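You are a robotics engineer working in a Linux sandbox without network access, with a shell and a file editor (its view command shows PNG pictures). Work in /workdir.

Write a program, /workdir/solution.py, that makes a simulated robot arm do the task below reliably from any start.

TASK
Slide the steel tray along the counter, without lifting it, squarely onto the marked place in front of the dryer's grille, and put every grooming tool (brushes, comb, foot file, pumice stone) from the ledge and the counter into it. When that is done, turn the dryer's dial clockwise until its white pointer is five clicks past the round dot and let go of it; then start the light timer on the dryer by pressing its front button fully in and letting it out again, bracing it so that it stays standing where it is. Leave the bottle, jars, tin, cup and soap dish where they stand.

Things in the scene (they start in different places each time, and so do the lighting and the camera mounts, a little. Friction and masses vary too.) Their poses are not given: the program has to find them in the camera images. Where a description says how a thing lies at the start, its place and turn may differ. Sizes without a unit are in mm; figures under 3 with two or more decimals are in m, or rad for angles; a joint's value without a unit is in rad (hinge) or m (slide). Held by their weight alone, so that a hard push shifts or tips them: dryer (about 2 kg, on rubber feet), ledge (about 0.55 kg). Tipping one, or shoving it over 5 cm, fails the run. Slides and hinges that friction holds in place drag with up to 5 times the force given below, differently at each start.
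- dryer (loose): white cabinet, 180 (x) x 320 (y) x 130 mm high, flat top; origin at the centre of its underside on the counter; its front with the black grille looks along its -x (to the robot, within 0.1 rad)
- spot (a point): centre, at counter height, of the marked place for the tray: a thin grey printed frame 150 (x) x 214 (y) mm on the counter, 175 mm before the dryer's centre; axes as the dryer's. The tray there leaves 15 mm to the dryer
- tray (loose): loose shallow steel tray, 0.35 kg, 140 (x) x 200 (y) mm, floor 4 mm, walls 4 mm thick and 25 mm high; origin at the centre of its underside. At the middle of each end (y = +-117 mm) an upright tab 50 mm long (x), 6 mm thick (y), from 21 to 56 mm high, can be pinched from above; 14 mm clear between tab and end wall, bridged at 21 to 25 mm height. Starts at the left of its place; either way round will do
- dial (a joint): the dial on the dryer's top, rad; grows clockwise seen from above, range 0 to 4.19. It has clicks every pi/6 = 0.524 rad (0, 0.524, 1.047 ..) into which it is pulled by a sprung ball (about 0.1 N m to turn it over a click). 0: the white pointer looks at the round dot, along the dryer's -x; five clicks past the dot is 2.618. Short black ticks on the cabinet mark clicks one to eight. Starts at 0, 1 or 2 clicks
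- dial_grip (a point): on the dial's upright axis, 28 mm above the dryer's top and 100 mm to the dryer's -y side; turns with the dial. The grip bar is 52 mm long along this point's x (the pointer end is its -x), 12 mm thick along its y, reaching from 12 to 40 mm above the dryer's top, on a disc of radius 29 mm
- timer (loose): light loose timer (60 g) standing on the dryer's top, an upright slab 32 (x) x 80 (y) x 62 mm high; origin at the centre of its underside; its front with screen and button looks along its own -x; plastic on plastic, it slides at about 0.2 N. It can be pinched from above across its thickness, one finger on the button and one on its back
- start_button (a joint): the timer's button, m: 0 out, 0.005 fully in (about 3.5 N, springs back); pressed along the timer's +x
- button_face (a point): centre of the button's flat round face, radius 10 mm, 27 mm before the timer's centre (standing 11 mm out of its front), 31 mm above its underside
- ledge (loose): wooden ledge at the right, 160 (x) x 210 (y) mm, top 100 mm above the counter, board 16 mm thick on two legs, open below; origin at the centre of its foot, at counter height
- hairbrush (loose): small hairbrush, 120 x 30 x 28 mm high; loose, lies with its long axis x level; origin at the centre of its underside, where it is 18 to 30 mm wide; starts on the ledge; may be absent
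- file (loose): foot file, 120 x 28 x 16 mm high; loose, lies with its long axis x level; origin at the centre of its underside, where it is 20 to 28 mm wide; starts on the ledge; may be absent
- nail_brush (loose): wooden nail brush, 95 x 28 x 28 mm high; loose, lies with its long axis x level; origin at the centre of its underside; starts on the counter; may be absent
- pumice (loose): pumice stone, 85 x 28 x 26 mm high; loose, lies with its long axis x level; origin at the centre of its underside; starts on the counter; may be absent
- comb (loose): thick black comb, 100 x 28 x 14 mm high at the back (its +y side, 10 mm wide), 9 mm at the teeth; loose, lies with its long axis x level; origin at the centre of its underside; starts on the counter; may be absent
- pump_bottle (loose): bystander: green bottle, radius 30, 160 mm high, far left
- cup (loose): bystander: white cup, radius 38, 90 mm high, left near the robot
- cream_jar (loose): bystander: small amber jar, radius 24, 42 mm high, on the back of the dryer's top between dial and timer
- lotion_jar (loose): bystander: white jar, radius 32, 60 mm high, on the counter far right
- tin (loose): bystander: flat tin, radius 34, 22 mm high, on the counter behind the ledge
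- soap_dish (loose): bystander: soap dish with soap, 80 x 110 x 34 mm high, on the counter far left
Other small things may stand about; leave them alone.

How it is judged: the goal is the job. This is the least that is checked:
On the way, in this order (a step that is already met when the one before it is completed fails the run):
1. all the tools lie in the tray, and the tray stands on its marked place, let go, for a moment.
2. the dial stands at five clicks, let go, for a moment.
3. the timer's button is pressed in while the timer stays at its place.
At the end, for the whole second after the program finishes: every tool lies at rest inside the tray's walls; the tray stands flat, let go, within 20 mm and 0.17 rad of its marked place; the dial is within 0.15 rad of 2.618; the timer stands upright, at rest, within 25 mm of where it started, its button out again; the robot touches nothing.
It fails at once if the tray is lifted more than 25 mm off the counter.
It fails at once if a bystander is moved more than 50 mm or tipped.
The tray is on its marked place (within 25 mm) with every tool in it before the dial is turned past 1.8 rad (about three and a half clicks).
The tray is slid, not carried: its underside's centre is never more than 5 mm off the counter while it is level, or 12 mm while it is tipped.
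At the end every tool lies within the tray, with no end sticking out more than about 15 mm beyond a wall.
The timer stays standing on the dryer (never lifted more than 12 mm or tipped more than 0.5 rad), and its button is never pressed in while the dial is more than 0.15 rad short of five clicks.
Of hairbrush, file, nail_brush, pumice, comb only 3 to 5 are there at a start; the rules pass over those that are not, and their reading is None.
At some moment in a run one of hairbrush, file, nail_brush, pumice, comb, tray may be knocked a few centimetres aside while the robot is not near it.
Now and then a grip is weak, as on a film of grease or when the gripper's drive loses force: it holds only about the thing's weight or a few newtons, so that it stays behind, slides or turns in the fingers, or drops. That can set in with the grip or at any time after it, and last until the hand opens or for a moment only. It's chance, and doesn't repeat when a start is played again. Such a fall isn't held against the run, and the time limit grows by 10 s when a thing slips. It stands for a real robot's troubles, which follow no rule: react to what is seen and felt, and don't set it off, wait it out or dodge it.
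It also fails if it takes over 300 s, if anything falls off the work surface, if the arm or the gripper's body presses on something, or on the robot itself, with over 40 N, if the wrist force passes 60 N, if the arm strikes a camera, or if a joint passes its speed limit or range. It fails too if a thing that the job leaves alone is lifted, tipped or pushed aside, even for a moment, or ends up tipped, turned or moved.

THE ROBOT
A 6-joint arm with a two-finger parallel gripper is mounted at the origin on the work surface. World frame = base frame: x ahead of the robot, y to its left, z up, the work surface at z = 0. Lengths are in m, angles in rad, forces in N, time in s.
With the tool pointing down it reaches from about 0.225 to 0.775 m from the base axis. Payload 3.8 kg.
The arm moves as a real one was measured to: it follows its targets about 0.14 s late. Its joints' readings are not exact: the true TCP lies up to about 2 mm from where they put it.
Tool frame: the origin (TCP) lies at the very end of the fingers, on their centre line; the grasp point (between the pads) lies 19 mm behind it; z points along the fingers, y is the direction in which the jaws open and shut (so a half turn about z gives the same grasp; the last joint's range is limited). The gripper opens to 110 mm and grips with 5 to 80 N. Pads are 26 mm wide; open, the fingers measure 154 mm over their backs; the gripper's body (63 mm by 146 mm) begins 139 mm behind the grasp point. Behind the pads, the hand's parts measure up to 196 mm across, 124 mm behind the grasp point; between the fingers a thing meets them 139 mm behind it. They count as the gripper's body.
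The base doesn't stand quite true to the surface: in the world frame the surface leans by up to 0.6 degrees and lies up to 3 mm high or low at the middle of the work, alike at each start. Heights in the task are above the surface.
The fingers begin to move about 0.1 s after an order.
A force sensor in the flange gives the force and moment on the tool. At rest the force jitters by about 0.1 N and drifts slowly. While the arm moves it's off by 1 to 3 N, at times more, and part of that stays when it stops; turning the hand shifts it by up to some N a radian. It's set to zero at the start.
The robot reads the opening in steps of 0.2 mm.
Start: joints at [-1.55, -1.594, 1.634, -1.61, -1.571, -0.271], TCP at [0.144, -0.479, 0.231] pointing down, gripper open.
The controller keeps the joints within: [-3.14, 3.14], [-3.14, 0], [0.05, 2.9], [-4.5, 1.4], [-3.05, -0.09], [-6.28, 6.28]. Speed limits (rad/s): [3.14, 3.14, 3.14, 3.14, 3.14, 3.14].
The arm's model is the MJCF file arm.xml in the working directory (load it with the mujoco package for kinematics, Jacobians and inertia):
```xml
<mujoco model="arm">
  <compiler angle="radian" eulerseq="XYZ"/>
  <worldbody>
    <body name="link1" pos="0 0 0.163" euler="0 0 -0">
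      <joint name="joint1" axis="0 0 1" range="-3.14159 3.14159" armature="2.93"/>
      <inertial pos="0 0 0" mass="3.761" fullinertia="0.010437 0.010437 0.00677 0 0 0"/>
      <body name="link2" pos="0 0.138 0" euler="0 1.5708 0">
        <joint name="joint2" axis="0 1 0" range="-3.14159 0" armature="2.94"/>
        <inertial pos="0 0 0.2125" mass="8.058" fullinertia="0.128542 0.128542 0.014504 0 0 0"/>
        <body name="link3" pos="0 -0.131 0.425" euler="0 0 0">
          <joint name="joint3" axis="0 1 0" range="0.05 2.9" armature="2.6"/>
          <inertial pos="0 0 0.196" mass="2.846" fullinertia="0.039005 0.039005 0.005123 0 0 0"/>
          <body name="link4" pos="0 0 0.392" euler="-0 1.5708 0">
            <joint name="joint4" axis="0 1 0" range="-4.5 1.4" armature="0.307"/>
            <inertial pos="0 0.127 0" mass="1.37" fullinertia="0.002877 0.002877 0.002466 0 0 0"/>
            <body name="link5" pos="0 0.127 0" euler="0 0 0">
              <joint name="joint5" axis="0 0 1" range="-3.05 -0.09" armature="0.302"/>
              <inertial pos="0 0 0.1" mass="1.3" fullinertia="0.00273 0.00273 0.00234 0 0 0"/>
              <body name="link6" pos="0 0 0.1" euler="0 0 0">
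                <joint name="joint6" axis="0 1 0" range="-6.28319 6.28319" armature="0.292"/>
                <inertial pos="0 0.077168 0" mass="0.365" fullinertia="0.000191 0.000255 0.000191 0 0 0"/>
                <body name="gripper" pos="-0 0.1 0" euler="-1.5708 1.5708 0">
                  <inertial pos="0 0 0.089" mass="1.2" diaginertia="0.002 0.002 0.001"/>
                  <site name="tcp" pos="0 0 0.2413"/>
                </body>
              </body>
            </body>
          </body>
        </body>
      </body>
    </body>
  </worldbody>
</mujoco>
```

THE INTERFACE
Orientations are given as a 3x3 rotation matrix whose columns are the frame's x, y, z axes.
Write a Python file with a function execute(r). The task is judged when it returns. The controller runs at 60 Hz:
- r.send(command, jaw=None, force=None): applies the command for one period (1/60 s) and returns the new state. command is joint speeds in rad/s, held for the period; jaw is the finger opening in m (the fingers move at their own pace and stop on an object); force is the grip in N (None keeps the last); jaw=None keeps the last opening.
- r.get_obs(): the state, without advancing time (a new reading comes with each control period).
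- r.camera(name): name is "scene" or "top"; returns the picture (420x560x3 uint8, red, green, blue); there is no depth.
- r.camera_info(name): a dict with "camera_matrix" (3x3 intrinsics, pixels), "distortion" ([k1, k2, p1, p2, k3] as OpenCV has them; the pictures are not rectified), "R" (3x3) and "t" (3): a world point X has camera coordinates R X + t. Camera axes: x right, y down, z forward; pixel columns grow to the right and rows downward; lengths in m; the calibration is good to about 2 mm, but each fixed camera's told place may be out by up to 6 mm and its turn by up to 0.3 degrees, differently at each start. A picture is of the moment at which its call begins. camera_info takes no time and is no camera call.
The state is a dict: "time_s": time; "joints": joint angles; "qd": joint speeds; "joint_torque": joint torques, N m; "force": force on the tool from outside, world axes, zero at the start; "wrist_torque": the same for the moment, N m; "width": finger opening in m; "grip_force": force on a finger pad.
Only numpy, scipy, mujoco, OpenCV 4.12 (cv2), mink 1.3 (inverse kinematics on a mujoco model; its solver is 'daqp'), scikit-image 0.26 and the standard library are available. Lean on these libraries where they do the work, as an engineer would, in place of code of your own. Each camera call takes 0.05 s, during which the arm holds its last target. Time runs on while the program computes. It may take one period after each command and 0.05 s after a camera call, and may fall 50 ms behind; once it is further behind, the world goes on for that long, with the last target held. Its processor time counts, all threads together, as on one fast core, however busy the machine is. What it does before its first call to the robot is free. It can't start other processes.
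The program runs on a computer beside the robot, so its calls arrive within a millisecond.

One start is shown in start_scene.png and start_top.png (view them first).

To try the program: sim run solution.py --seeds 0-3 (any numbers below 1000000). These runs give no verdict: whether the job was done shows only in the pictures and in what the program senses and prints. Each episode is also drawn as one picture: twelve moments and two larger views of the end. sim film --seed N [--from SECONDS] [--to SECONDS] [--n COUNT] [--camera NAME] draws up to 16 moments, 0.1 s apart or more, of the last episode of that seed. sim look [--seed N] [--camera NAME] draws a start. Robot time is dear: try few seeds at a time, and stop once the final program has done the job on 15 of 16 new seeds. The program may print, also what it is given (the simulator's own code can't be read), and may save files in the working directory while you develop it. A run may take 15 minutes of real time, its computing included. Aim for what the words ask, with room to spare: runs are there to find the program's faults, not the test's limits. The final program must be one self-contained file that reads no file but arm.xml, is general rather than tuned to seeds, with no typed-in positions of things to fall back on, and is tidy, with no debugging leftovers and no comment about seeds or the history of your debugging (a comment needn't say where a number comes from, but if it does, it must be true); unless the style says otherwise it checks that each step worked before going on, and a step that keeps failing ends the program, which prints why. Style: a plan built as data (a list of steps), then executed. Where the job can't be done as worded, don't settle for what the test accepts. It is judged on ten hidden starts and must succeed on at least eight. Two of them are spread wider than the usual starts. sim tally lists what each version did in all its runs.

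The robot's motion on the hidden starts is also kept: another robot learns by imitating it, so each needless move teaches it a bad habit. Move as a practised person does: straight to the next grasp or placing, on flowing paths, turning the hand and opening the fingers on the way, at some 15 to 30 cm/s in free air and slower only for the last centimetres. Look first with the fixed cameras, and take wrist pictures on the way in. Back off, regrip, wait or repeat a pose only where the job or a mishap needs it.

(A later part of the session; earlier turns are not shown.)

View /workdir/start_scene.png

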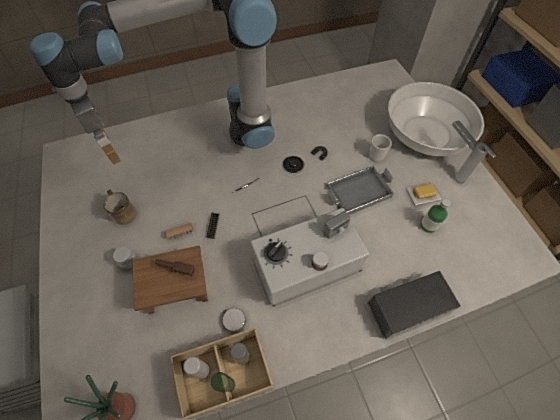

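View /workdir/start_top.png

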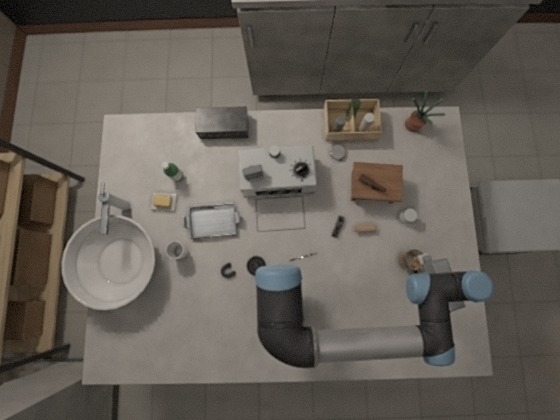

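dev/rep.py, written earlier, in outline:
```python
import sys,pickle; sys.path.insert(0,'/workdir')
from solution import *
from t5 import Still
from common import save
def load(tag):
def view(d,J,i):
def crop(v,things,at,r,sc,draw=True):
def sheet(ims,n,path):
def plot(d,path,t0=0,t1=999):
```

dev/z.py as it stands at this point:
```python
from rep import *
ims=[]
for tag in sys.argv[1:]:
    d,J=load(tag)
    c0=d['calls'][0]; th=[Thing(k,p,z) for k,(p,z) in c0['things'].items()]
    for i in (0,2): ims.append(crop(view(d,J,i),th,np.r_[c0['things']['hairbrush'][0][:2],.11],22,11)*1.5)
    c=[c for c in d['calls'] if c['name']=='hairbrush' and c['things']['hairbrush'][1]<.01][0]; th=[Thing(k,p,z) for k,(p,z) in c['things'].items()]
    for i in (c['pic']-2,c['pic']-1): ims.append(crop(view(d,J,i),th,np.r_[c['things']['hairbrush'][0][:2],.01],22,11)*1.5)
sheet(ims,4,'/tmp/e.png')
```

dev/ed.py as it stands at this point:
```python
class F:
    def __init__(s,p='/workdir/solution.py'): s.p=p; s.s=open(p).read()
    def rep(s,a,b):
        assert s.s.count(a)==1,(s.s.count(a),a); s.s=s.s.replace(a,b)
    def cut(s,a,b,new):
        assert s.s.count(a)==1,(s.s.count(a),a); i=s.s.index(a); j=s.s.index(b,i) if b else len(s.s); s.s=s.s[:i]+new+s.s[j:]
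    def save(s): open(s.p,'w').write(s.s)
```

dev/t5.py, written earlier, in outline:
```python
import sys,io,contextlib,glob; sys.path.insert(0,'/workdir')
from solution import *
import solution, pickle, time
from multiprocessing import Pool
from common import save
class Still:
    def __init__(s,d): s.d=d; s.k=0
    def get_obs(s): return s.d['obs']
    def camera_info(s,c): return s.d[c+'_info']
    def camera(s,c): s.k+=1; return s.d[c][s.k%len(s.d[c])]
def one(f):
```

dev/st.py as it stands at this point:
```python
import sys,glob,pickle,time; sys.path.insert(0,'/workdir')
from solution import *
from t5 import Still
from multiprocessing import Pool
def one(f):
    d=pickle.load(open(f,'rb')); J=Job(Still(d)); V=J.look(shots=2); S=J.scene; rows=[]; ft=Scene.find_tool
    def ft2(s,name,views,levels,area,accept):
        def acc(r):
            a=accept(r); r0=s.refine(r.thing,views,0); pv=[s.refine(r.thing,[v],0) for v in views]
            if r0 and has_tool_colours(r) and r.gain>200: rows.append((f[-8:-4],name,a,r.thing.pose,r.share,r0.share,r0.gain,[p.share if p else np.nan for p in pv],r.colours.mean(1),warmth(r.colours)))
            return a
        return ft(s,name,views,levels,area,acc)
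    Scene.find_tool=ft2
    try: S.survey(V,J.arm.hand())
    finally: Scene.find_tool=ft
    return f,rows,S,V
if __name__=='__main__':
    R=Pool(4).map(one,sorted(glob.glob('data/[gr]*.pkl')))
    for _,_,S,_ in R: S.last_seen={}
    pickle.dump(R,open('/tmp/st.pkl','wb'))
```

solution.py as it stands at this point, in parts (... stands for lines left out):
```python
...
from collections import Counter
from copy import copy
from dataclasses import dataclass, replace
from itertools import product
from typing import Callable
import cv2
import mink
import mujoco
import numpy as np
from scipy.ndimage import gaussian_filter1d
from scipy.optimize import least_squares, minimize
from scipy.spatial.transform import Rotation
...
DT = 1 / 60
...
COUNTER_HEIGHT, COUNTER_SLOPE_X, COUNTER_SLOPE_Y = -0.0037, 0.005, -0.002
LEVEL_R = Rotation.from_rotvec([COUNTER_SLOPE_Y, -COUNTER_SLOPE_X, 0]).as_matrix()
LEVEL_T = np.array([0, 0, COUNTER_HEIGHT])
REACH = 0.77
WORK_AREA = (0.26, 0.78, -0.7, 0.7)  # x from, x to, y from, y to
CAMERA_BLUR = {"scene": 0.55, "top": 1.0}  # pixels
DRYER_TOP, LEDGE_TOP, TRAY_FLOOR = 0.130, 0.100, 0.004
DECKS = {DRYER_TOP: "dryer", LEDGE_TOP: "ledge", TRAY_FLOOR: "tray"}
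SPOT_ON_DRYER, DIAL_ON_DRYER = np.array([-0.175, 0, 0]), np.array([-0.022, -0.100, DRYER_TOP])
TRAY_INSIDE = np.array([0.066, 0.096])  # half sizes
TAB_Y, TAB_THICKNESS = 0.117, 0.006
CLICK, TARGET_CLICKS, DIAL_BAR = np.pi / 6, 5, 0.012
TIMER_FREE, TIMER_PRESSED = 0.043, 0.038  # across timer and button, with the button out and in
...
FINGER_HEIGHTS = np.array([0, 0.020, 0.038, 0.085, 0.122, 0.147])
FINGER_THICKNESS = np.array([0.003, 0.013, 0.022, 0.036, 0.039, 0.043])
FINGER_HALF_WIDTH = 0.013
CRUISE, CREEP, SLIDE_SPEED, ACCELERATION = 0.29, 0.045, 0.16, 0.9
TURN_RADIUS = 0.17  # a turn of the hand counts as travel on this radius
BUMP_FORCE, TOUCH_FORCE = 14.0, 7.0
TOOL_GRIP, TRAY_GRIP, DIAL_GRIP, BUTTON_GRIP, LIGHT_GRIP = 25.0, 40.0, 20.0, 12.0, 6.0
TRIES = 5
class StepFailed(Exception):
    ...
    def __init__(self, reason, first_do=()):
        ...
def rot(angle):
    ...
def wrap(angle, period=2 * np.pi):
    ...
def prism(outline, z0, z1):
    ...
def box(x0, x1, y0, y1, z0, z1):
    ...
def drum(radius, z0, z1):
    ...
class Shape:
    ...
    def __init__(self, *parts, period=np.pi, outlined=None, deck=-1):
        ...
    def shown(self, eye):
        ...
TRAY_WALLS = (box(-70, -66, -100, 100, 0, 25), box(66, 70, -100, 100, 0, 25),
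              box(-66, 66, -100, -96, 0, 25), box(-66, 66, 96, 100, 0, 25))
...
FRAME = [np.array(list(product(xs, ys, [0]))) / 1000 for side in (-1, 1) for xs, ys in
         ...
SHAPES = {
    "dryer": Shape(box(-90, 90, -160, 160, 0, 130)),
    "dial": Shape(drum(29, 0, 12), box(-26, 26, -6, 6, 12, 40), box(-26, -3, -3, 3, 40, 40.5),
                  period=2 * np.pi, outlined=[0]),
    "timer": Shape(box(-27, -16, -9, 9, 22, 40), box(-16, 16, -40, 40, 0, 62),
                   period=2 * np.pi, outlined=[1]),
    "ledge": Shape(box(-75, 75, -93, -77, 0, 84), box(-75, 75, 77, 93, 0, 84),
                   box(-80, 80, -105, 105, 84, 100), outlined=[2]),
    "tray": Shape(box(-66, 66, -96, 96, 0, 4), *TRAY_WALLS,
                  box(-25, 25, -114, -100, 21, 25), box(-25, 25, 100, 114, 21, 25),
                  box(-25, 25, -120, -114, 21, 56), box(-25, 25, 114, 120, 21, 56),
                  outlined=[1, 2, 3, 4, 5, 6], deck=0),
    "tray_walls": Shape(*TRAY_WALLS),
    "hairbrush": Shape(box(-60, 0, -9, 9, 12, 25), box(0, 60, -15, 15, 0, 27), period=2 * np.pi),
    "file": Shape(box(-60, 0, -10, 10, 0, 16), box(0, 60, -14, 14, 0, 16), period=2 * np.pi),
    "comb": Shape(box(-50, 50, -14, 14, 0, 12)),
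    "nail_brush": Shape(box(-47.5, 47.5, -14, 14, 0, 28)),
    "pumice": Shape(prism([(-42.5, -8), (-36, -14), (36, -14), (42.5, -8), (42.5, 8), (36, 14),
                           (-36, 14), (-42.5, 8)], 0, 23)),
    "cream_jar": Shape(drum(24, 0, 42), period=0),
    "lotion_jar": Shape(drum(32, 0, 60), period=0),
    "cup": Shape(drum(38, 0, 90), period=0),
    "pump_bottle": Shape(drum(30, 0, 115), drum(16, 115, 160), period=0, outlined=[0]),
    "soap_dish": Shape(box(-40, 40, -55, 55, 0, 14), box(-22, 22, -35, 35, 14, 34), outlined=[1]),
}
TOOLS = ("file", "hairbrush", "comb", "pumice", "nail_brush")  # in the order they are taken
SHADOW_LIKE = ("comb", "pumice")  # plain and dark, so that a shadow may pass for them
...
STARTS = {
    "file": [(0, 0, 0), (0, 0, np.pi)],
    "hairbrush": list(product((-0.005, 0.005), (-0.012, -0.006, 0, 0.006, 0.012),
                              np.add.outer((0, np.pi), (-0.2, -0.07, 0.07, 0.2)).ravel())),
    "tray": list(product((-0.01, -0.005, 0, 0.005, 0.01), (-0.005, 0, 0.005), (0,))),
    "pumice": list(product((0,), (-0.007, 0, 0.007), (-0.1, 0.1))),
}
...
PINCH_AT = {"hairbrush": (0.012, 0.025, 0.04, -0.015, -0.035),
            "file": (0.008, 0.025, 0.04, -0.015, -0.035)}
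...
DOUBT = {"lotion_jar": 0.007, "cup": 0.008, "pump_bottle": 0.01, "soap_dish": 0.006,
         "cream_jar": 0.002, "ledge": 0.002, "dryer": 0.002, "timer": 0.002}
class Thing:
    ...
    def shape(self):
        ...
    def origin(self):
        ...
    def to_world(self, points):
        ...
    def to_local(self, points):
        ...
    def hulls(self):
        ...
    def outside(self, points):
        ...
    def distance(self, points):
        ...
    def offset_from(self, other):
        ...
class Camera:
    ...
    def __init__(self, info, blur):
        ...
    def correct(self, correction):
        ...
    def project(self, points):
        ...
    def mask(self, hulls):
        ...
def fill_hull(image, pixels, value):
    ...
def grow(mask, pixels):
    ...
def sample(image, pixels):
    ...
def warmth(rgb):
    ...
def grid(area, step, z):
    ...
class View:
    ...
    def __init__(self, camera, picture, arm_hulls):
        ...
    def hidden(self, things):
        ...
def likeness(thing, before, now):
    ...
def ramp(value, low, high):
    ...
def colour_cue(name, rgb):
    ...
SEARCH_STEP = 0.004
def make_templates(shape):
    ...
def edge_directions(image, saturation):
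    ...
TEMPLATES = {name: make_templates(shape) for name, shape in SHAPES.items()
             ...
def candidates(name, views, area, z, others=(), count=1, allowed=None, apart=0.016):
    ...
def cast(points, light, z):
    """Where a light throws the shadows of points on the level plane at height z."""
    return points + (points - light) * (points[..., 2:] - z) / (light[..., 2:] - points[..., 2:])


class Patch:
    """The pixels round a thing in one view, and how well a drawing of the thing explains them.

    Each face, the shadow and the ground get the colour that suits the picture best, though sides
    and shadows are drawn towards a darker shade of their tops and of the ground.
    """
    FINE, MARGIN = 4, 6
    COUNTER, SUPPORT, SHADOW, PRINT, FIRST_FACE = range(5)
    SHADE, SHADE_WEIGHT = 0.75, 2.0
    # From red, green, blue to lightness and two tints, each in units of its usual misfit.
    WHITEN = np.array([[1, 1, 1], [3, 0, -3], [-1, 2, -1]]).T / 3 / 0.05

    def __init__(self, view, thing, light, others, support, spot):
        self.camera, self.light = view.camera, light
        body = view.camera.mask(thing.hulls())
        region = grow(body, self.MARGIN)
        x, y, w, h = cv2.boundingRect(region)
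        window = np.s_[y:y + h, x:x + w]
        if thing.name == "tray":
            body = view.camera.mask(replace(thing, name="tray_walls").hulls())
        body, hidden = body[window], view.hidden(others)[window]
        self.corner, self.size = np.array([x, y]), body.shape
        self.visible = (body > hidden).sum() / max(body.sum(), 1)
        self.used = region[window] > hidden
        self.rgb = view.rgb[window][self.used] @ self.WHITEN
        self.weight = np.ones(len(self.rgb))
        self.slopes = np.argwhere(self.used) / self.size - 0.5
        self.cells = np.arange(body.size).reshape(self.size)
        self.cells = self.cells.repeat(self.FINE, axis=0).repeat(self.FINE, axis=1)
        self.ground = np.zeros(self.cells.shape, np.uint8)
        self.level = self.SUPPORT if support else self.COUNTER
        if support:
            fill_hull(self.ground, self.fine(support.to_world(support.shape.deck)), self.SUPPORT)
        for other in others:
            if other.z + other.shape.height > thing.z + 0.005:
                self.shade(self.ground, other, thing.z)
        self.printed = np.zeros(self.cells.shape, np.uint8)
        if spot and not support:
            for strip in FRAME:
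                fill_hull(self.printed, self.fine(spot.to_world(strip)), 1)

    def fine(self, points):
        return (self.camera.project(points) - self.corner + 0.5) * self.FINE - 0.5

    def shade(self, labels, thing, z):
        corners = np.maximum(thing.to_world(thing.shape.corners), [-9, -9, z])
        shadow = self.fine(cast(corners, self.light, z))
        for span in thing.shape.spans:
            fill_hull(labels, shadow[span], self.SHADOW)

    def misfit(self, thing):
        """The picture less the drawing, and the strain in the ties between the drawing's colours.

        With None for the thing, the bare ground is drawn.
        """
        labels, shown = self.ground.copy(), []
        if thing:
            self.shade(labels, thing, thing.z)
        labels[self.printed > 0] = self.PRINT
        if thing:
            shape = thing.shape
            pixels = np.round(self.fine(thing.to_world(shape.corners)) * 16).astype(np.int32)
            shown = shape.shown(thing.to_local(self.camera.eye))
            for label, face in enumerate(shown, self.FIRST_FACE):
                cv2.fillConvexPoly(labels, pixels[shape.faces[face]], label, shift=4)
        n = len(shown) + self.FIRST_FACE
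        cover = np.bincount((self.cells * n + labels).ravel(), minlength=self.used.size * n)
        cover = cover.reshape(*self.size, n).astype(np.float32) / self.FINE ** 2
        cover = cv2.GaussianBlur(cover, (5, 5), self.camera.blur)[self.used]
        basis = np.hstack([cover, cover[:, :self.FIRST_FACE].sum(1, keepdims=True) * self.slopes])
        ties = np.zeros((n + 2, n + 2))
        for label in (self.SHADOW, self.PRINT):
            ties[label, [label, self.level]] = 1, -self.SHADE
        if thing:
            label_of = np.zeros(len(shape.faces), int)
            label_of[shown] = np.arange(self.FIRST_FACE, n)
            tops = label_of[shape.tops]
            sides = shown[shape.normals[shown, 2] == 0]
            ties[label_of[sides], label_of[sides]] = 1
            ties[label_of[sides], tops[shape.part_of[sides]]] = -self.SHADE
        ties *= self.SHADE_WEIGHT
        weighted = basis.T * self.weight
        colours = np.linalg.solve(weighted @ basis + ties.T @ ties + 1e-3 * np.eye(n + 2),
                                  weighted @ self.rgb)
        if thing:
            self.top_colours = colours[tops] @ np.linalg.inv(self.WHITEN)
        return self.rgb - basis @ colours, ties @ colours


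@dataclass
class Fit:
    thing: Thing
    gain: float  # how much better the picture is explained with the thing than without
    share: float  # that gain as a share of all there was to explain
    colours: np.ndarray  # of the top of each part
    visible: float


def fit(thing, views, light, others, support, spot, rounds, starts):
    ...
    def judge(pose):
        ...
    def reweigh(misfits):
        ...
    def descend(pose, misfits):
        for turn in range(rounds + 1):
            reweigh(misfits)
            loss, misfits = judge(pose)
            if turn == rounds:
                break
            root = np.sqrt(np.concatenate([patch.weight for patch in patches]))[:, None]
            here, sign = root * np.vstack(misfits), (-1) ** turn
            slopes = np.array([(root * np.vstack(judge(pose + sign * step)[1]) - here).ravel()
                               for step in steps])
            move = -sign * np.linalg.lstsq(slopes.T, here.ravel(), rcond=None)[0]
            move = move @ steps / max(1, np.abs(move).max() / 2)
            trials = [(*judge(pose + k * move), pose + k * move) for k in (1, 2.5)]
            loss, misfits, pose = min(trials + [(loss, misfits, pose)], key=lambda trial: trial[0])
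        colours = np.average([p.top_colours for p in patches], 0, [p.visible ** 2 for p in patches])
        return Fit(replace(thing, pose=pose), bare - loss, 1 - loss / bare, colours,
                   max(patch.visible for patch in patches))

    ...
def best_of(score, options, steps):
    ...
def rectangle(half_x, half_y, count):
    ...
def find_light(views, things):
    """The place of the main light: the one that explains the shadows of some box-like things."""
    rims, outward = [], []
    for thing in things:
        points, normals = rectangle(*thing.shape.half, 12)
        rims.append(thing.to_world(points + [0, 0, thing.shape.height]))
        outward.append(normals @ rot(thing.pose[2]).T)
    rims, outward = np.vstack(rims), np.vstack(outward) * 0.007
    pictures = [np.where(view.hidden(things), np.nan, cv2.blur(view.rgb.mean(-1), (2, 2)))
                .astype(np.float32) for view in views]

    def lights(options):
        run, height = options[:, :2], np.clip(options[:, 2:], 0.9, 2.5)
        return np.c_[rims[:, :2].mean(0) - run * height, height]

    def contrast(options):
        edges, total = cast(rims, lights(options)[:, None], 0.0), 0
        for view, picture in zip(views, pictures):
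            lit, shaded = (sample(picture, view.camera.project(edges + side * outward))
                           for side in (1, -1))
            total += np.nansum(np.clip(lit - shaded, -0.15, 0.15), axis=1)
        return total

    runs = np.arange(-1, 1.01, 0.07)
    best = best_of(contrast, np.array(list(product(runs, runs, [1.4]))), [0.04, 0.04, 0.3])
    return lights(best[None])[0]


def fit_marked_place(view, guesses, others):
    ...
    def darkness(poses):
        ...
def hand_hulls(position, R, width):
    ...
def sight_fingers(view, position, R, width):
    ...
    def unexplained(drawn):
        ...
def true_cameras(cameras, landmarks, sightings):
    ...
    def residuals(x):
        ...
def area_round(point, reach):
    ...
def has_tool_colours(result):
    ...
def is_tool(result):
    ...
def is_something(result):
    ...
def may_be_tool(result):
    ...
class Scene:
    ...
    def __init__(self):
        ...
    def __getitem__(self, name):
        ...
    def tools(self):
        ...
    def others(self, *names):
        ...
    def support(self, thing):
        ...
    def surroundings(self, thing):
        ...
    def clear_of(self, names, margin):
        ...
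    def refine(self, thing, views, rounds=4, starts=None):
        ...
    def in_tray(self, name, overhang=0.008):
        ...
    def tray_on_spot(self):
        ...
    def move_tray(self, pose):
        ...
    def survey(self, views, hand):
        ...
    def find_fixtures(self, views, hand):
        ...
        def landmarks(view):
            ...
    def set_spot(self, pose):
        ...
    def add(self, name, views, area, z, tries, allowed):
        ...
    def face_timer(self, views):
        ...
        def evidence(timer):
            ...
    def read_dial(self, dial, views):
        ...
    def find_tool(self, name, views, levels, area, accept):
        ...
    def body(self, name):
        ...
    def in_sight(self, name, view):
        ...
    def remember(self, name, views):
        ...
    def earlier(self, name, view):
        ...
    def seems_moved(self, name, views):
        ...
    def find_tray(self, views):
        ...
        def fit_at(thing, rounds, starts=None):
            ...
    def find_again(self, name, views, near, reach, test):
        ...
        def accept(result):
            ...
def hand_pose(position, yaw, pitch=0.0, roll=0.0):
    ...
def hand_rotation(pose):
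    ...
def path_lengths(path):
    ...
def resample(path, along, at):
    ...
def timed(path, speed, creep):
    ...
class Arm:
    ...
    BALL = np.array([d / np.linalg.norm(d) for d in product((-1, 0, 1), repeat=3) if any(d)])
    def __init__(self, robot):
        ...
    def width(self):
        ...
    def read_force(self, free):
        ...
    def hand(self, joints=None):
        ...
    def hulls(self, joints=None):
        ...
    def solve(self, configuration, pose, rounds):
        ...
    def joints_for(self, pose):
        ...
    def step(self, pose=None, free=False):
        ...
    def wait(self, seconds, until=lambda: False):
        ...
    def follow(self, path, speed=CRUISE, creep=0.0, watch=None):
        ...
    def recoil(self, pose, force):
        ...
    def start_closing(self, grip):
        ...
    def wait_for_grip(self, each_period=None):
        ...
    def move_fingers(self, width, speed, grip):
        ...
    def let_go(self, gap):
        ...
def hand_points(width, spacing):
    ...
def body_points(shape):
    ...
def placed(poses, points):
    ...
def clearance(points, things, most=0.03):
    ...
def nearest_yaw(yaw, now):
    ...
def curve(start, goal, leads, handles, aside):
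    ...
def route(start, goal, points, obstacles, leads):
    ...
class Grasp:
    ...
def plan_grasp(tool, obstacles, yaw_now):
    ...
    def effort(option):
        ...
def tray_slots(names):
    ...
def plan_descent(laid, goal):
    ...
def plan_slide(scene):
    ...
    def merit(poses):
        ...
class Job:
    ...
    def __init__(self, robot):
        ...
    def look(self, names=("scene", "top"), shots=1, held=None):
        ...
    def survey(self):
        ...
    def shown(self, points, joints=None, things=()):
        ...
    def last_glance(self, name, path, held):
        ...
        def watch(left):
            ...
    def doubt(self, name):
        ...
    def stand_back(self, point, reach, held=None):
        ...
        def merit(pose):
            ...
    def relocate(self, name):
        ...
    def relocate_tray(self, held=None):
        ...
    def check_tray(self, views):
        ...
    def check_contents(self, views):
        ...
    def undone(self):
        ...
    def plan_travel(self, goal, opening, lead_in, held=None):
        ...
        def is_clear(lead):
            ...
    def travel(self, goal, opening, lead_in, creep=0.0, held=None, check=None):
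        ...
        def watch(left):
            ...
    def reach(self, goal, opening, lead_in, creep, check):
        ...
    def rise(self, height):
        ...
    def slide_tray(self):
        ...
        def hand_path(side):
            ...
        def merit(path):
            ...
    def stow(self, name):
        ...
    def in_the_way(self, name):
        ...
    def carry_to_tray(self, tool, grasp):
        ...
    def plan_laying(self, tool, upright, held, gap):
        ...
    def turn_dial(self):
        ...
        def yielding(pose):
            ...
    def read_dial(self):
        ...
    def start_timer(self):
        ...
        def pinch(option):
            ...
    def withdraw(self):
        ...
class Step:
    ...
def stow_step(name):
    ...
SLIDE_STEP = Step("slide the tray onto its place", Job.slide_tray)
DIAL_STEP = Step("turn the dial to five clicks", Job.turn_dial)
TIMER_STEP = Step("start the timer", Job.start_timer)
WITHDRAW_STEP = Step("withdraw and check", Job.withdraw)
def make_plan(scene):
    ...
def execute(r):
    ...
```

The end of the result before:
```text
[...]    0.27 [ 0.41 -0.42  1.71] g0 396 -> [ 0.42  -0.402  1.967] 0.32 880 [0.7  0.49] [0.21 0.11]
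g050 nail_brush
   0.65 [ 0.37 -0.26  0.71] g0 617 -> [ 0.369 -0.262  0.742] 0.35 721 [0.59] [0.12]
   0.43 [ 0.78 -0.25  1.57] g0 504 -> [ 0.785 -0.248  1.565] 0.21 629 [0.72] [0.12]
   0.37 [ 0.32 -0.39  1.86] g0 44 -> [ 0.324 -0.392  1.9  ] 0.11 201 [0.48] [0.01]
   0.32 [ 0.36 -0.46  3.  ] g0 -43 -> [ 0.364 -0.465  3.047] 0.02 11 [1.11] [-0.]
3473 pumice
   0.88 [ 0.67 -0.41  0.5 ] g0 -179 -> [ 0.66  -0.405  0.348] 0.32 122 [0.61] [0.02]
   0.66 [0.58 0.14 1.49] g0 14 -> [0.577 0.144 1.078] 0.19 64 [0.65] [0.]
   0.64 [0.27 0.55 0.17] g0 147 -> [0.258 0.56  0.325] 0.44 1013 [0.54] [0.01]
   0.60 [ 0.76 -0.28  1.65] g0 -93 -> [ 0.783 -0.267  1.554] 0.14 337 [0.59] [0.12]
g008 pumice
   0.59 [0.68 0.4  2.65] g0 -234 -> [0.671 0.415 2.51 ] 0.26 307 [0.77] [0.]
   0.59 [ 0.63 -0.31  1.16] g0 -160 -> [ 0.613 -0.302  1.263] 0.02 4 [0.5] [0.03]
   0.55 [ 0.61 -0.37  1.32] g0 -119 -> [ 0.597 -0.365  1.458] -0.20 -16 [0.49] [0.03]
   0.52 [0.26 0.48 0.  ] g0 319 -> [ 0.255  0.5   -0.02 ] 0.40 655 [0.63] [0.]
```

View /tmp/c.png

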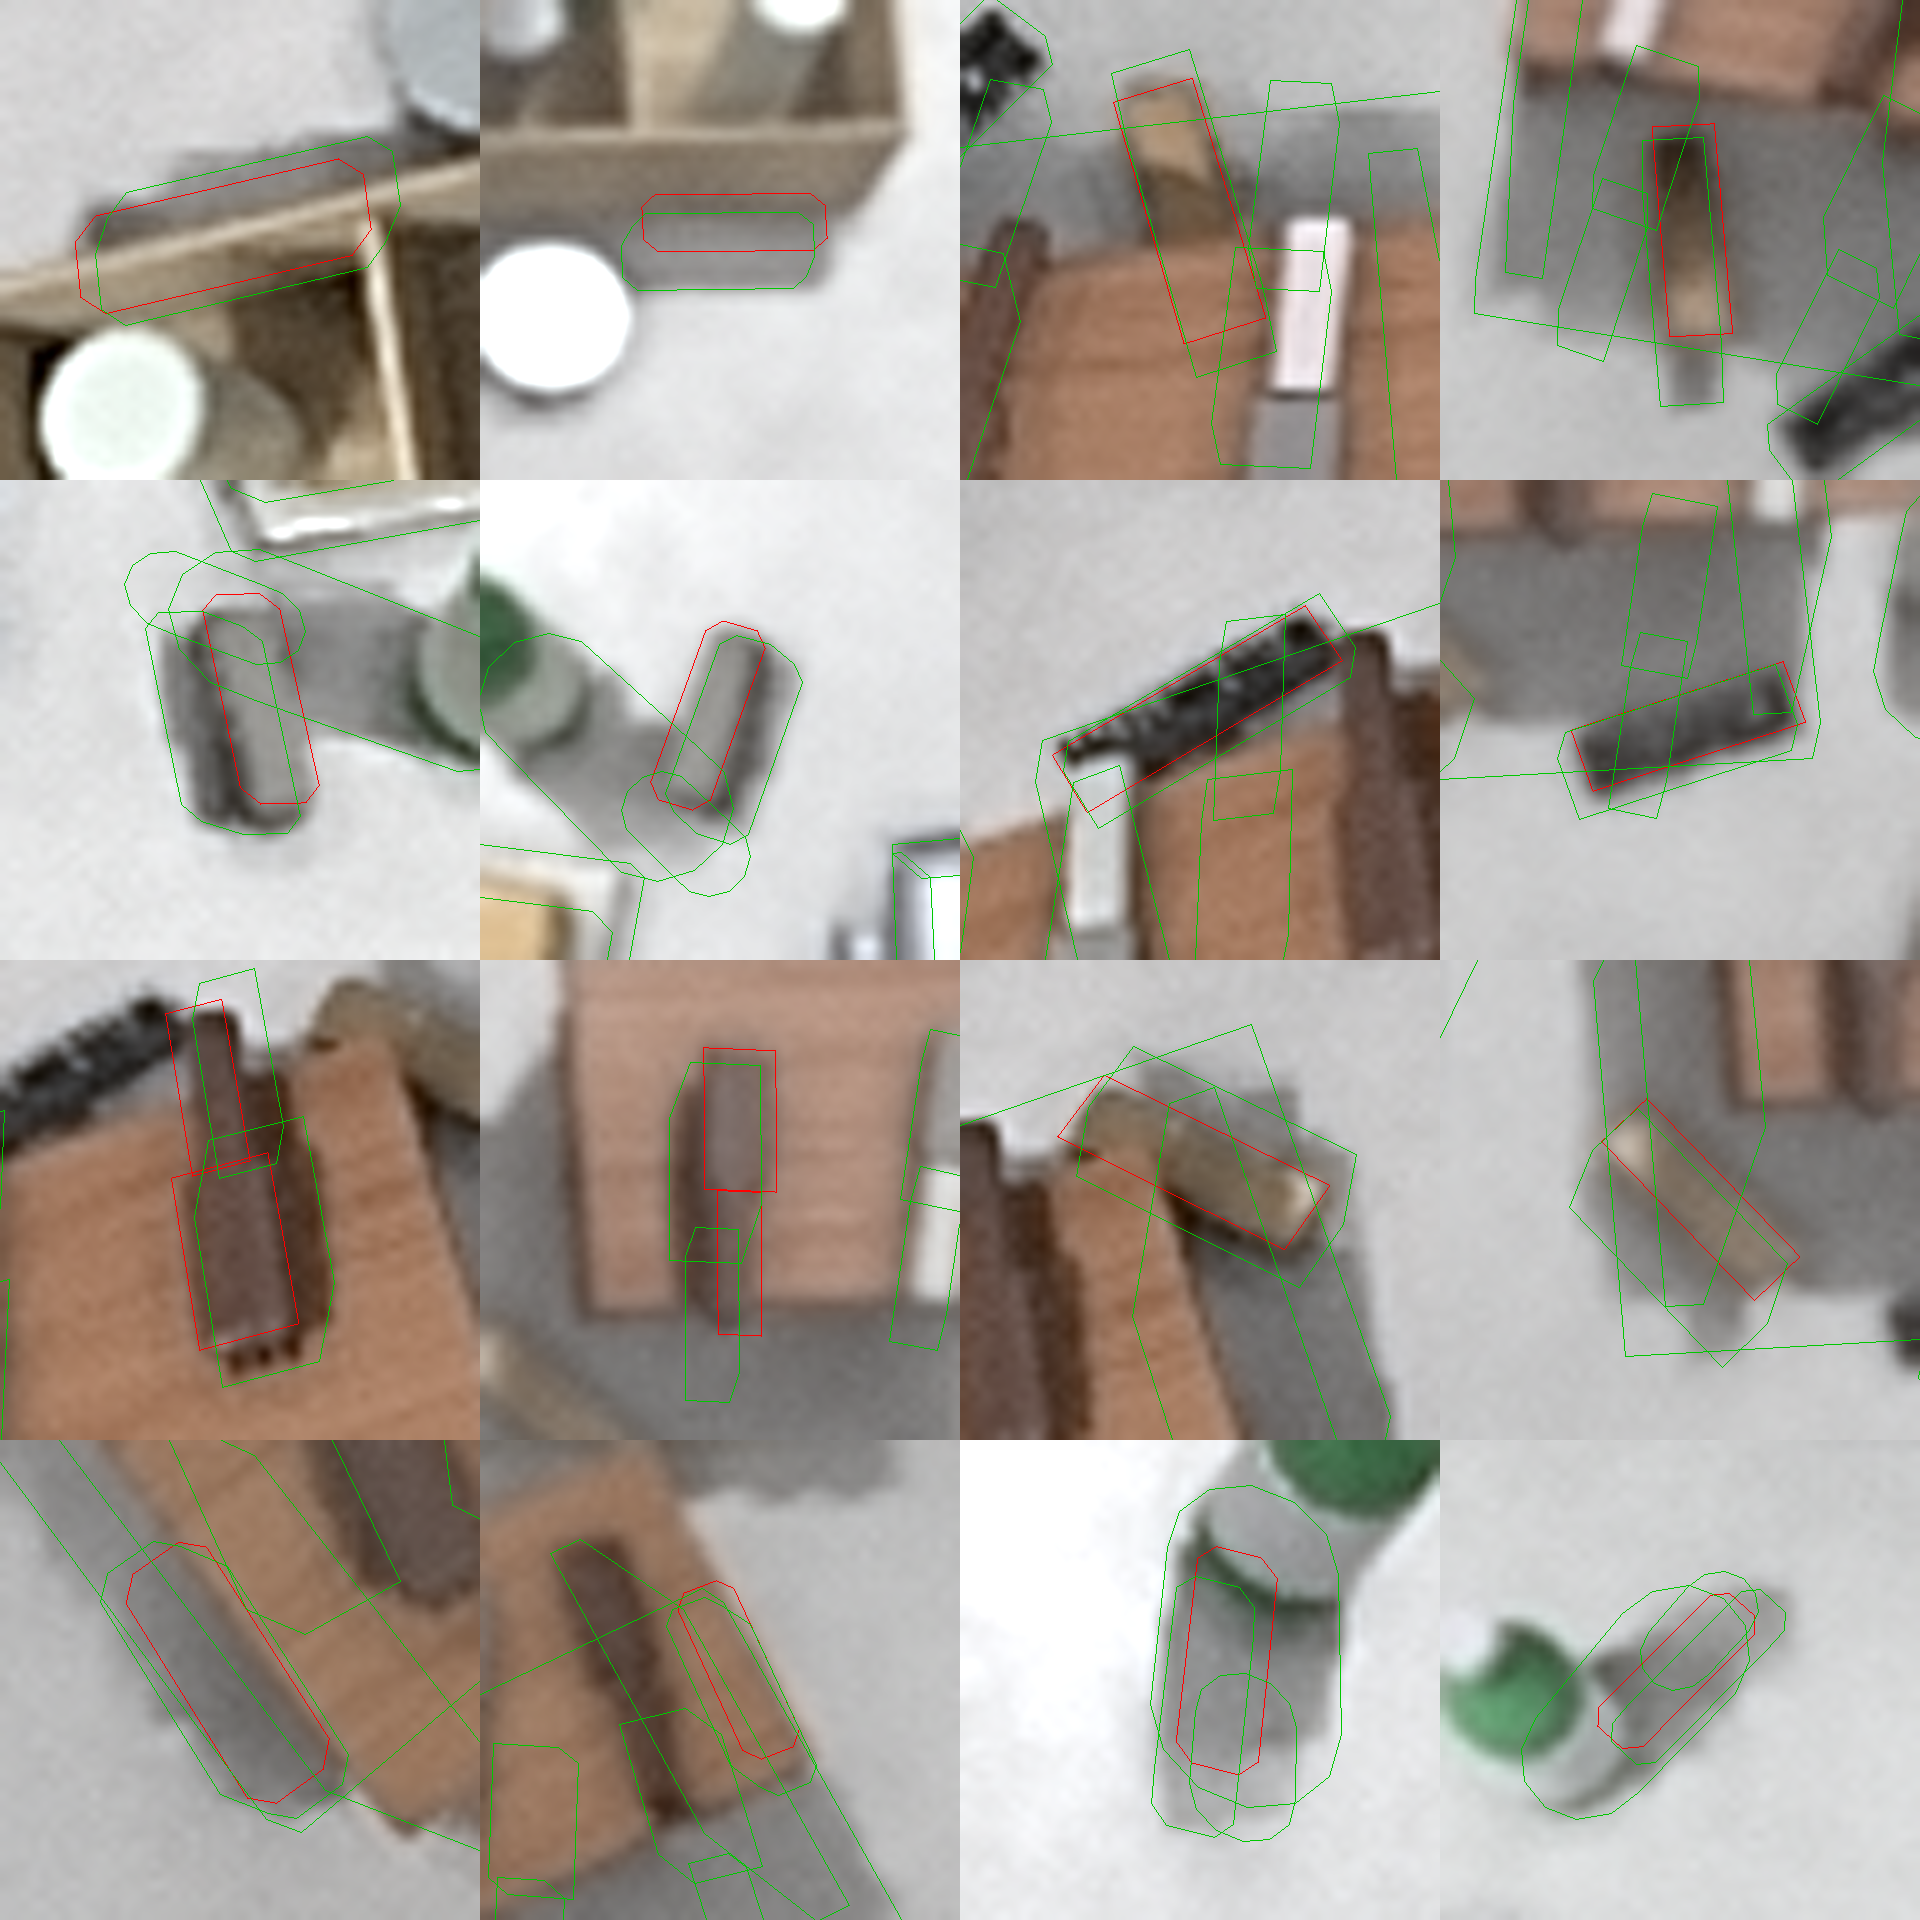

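```bash
cd /workdir && export OPENBLAS_NUM_THREADS=1 OMP_NUM_THREADS=1; cat > /tmp/z.py <<'E'
import sys,pickle; sys.path.insert(0,'/workdir'); sys.path.insert(0,'/workdir/dev')
from rep import *
R={x[0][-8:-4]:x for x in pickle.load(open('/tmp/st.pkl','rb'))}; ims=[]
def sh(S,v,at,r,sc,th=[]):
    a=crop(v,th,at,r,sc)*1.3; cc=np.round(v.camera.project(at)).astype(int)-r
    for o in (S['ledge'],S['dryer']):
        for h in o.hulls()[-1:]:
            p=cv2.convexHull(((v.camera.project(cast(h,S.light,0))-cc+.5)*sc).astype(np.int32)); cv2.polylines(a,[p],1,(0,200,0),1)
    return a
_,_,S,V=R['g036']
ims=[sh(S,v,np.array([.44,-.3,0]),24,10) for v in V]
for t in('g036','g039','g050','g034','g048'):
    _,_,S,V=R[t]; ims+=[sh(S,v,np.array([.5,-.15,0]),80,3) for v in V]
sheet(ims,4,'/tmp/c.png')
E
python /tmp/z.py
```

View /tmp/c.png

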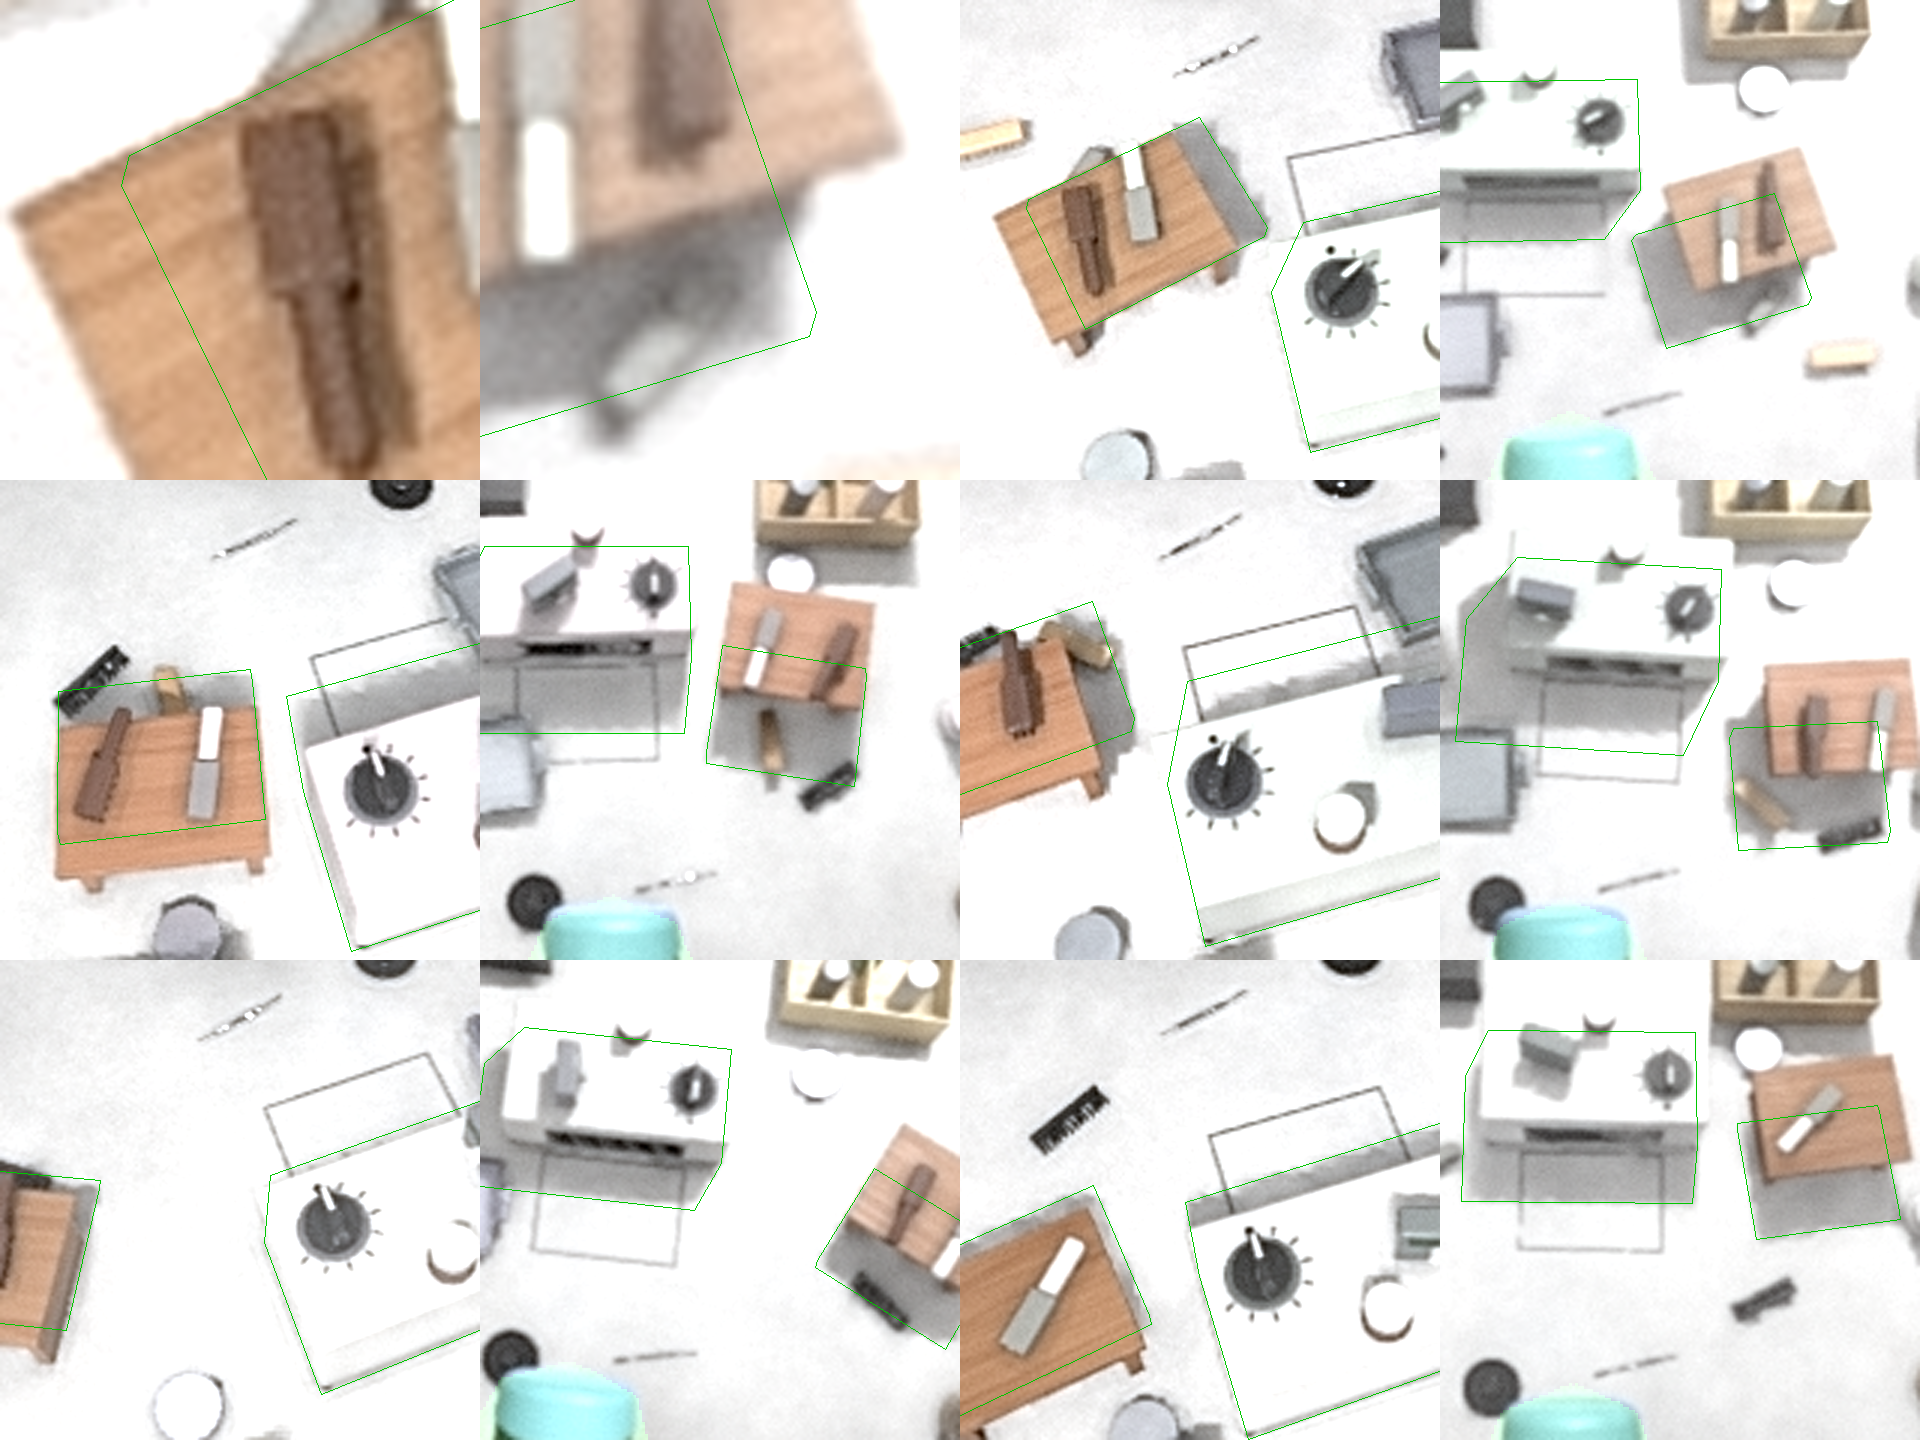

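```bash
cd /workdir && cp /tmp/st.pkl dev/st0.pkl && cd dev && cat > e7.py <<'E'
from ed import F
f=F()
R=f.rep
R("np.vstack(rims), np.vstack(outward) * 0.007","np.vstack(rims), np.vstack(outward)")
R('''        for view, picture in zip(views, pictures):
            lit, shaded = (sample(picture, view.camera.project(edges + side * outward))
                           for side in (1, -1))
            total += np.nansum(np.clip(lit - shaded, -0.15, 0.15), axis=1)
''','''        for (view, picture), step in product(zip(views, pictures), steps):
            lit, shaded = (sample(picture, view.camera.project(edges + side * step * outward))
                           for side in (1, -1))
            total += np.nansum(np.clip(lit - shaded, -0.2, 0.2), axis=1)
''')
R("    def contrast(options):","    def contrast(options, steps=(0.003, 0.007)):")
R('''    best = best_of(contrast, np.array(list(product(runs, runs, [1.4]))), [0.04, 0.04, 0.3])
''','''    rough = np.array(list(product(runs, runs, [1.5])))
    rough = rough[np.argsort(contrast(rough, [0.007]))[-6:]]
    near = np.array(list(product((-0.025, 0, 0.025), (-0.025, 0, 0.025), (-0.3, 0, 0.3))))
    best = best_of(contrast, (rough[:, None] + near).reshape(-1, 3), [0.02, 0.02, 0.15])
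''')
R("COUNTER, SUPPORT, SHADOW, PRINT, FIRST_FACE = range(5)","COUNTER, SUPPORT, SHADOW, PRINT, SHADED_TOP, FIRST_FACE = range(6)")
R('''        self.printed = np.zeros(self.cells.shape, np.uint8)
''','''            if len(thing.shape.parts) == 1 and other.z + other.shape.height > top + 0.02:
                self.shade(self.overcast, other, top)
''')
R('''        self.ground = np.zeros(self.cells.shape, np.uint8)
''','''        self.ground, self.printed, self.overcast = np.zeros((3, *self.cells.shape), np.uint8)
        top = thing.z + thing.shape.height
''')
R('''label, shift=4)
        n = len''','''label, shift=4)
            label_of = np.zeros(len(shape.faces), int)
            label_of[shown] = np.arange(len(shown)) + self.FIRST_FACE
            tops = label_of[shape.tops]
            labels[(labels == tops[0]) & (self.overcast > 0)] = self.SHADED_TOP
        n = len''')
R('''            label_of = np.zeros(len(shape.faces), int)
            label_of[shown] = np.arange(self.FIRST_FACE, n)
            tops = label_of[shape.tops]
''','''            ties[self.SHADED_TOP, [self.SHADED_TOP, tops[0]]] = 1, -self.SHADE ** 1.5
''')
R("cover[:, :self.FIRST_FACE].sum(1","cover[:, :self.SHADED_TOP].sum(1")
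R('''    visible: float
''','''    visible: float
    rest: float  # the loss per pixel that is left
''')
R("max(patch.visible for patch in patches))","max(patch.visible for patch in patches), loss / len(np.vstack(misfits)))")
f.save()
E
python e7.py; cd ..; cat > dev/st2.py <<'E'
import sys,glob,pickle,time; sys.path.insert(0,'/workdir')
from solution import *
from t5 import Still
from multiprocessing import Pool
T={x[0][-8:-4]:{n:x[2][n].pose[:2] for n in x[2].tools} for x in pickle.load(open('dev/st0.pkl','rb'))}
T['g036']['pumice']=np.array([.435,-.3]); T['g039']['nail_brush']=np.array([.473,-.219]); T['g040']['pumice']=np.array([.586,.393]); T['g050']['comb']=np.array([.327,-.394]); T['g050']['hairbrush']=np.array([.447,-.327])
del T['3473']['pumice'],T['4623']['nail_brush']
def one(f):
    d=pickle.load(open(f,'rb')); J=Job(Still(d)); V=J.look(shots=2); S=J.scene; rows=[]; ft=Scene.find_tool; tag=f[-8:-4]
    def ft2(s,name,views,levels,area,accept):
        z=levels[0]; probe=Thing(name,np.zeros(3),z); others=s.surroundings(probe); best=None
        if z: where=area_round(s['ledge'].pose,.13); allowed=lambda p:s['ledge'].outside(p)<0
        else: where=(area[0],.72,*area[2:]); allowed=s.clear_of([t.name for t in others if t.name!='ledge'],.005)
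        for k,(sc,t) in enumerate(candidates(name,views,where,z,others,6,allowed,.06)):
            if sc<.25: break
            r0=s.refine(t,views,0); r1=r0 and s.refine(t,views,2,STARTS.get(name)); r=r1 and s.refine(r1.thing,views,3,STARTS.get(name) if r1.share<.45 else None); r=r and s.refine(r.thing,views,1)
            if not r: continue
            true=name in T[tag] and np.linalg.norm(T[tag][name]-r.thing.pose[:2])<.02
            pv=[s.refine(r.thing,[v],0) for v in views]
            ends=[s.refine(r.thing,views,0,[(dx,0,0)]).gain for dx in(-.015,.015)]; sides=[s.refine(r.thing,views,0,[(0,dx,0)]).gain for dx in(-.01,.01)]
            rows.append(dict(tag=tag,name=name,true=true,absent=name not in T[tag],k=k,sc=sc,g0=r0.gain,g1=r1.gain,r=r,pv=[(p.share,p.gain) if p else (np.nan,np.nan) for p in pv],ends=r.gain-max(ends),sides=r.gain-max(sides)))
            if true and not best: best=r.thing
        return best
    Scene.find_tool=ft2
    try: S.survey(V,J.arm.hand())
    finally: Scene.find_tool=ft
    S.last_seen={}
    if set(S.tools)!=set(T[tag]): print(tag,'missing',set(T[tag])-set(S.tools))
    return f,rows,S,V
if __name__=='__main__':
    R=Pool(4).map(one,sorted(glob.glob('data/[gr]*.pkl'))); pickle.dump(R,open('/tmp/st.pkl','wb'))
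E
export OPENBLAS_NUM_THREADS=1 OMP_NUM_THREADS=1; time python dev/st2.py; cat > /tmp/p.py <<'E'
import sys,pickle; sys.path.insert(0,'/workdir'); sys.path.insert(0,'/workdir/dev')
from solution import *
R=pickle.load(open('/tmp/st.pkl','rb'))
rows=[r for x in R for r in x[1]]
def pr(w):
    r=w['r']; print('  ',w['tag'],'A' if w['absent'] else ' ',w['k'],'%.2f'%w['sc'],r.thing.pose[:2].round(2),'g0 %4d g1 %4d | sh %.2f g %4d rest %.2f vis %.2f| pv %.2f %.2f | ends %4d sides %4d'%(w['g0'],w['g1'],r.share,r.gain,r.rest,r.visible,w['pv'][0][0],w['pv'][1][0],w['ends'],w['sides']),r.colours.mean(1).round(2),warmth(r.colours).round(2))
for n in TOOLS:
    seen=set(); tt=[]
    for w in rows:
        if w['name']==n and w['true'] and w['tag'] not in seen: seen.add(w['tag']); tt.append(w)
    print(n,'TRUE',len(tt),'min score %.2f'%min(w['sc'] for w in tt),'max k',max(w['k'] for w in tt),'min g0',sorted(int(w['g0']) for w in tt)[:4],'g1',sorted(int(w['g1']) for w in tt)[:4],'light',np.percentile([w['r'].colours.mean(1) for w in tt],[0,100],axis=0).round(2).tolist(),'warm',np.percentile([warmth(w['r'].colours) for w in tt],[0,100],axis=0).round(3).tolist())
    low=sorted(tt,key=lambda w:w['r'].share)[:4]+sorted(tt,key=lambda w:w['r'].gain)[:2]+sorted(tt,key=lambda w:w['ends'])[:2]
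    for w in {id(w):w for w in low}.values(): pr(w)
    print(' FALSE'); ff=[w for w in rows if w['name']==n and not w['true'] and w['r'].gain>80]
    for w in sorted(ff,key=lambda w:-w['r'].share)[:22 if n=='pumice' else 10]: pr(w)
print(' '.join('%s%s'%(x[0][-8:-4],x[2].light.round(1)) for x in R))
E
python /tmp/p.py
```

```text
g036 missing {'pumice'}
multiprocessing.pool.RemoteTraceback: 
"""
Traceback (most recent call last):
  File "/workdir/dev/st2.py", line 25, in one
    try: S.survey(V,J.arm.hand())
         ~~~~~~~~^^^^^^^^^^^^^^^^
  File "/workdir/solution.py", line 797, in survey
    found = self.find_tool(name, views, [level], area, is_tool)
  File "/workdir/dev/st2.py", line 20, in ft2
    ends=[s.refine(r.thing,views,0,[(dx,0,0)]).gain for dx in(-.015,.015)]; sides=[s.refine(r.thing,views,0,[(0,dx,0)]).gain for dx in(-.01,.01)]
          ^^^^^^^^^^^^^^^^^^^^^^^^^^^^^^^^^^^^^^^^^
AttributeError: 'NoneType' object has no attribute 'gain'
"""

The above exception was the direct cause of the following exception:

Traceback (most recent call last):
  File "/workdir/dev/st2.py", line 31, in <module>
    R=Pool(4).map(one,sorted(glob.glob('data/[gr]*.pkl'))); pickle.dump(R,open('/tmp/st.pkl','wb'))
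AttributeError: 'NoneType' object has no attribute 'gain'

real	1m40.382s
user	6m7.804s
sys	0m1.694s
Traceback (most recent call last):
  File "/tmp/p.py", line 10, in <module>
    if w['name']==n and w['true'] and w['tag'] not in seen: seen.add(w['tag']); tt.append(w)
       ~^^^^^^^^
TypeError: tuple indices must be integers or slices, not str
```

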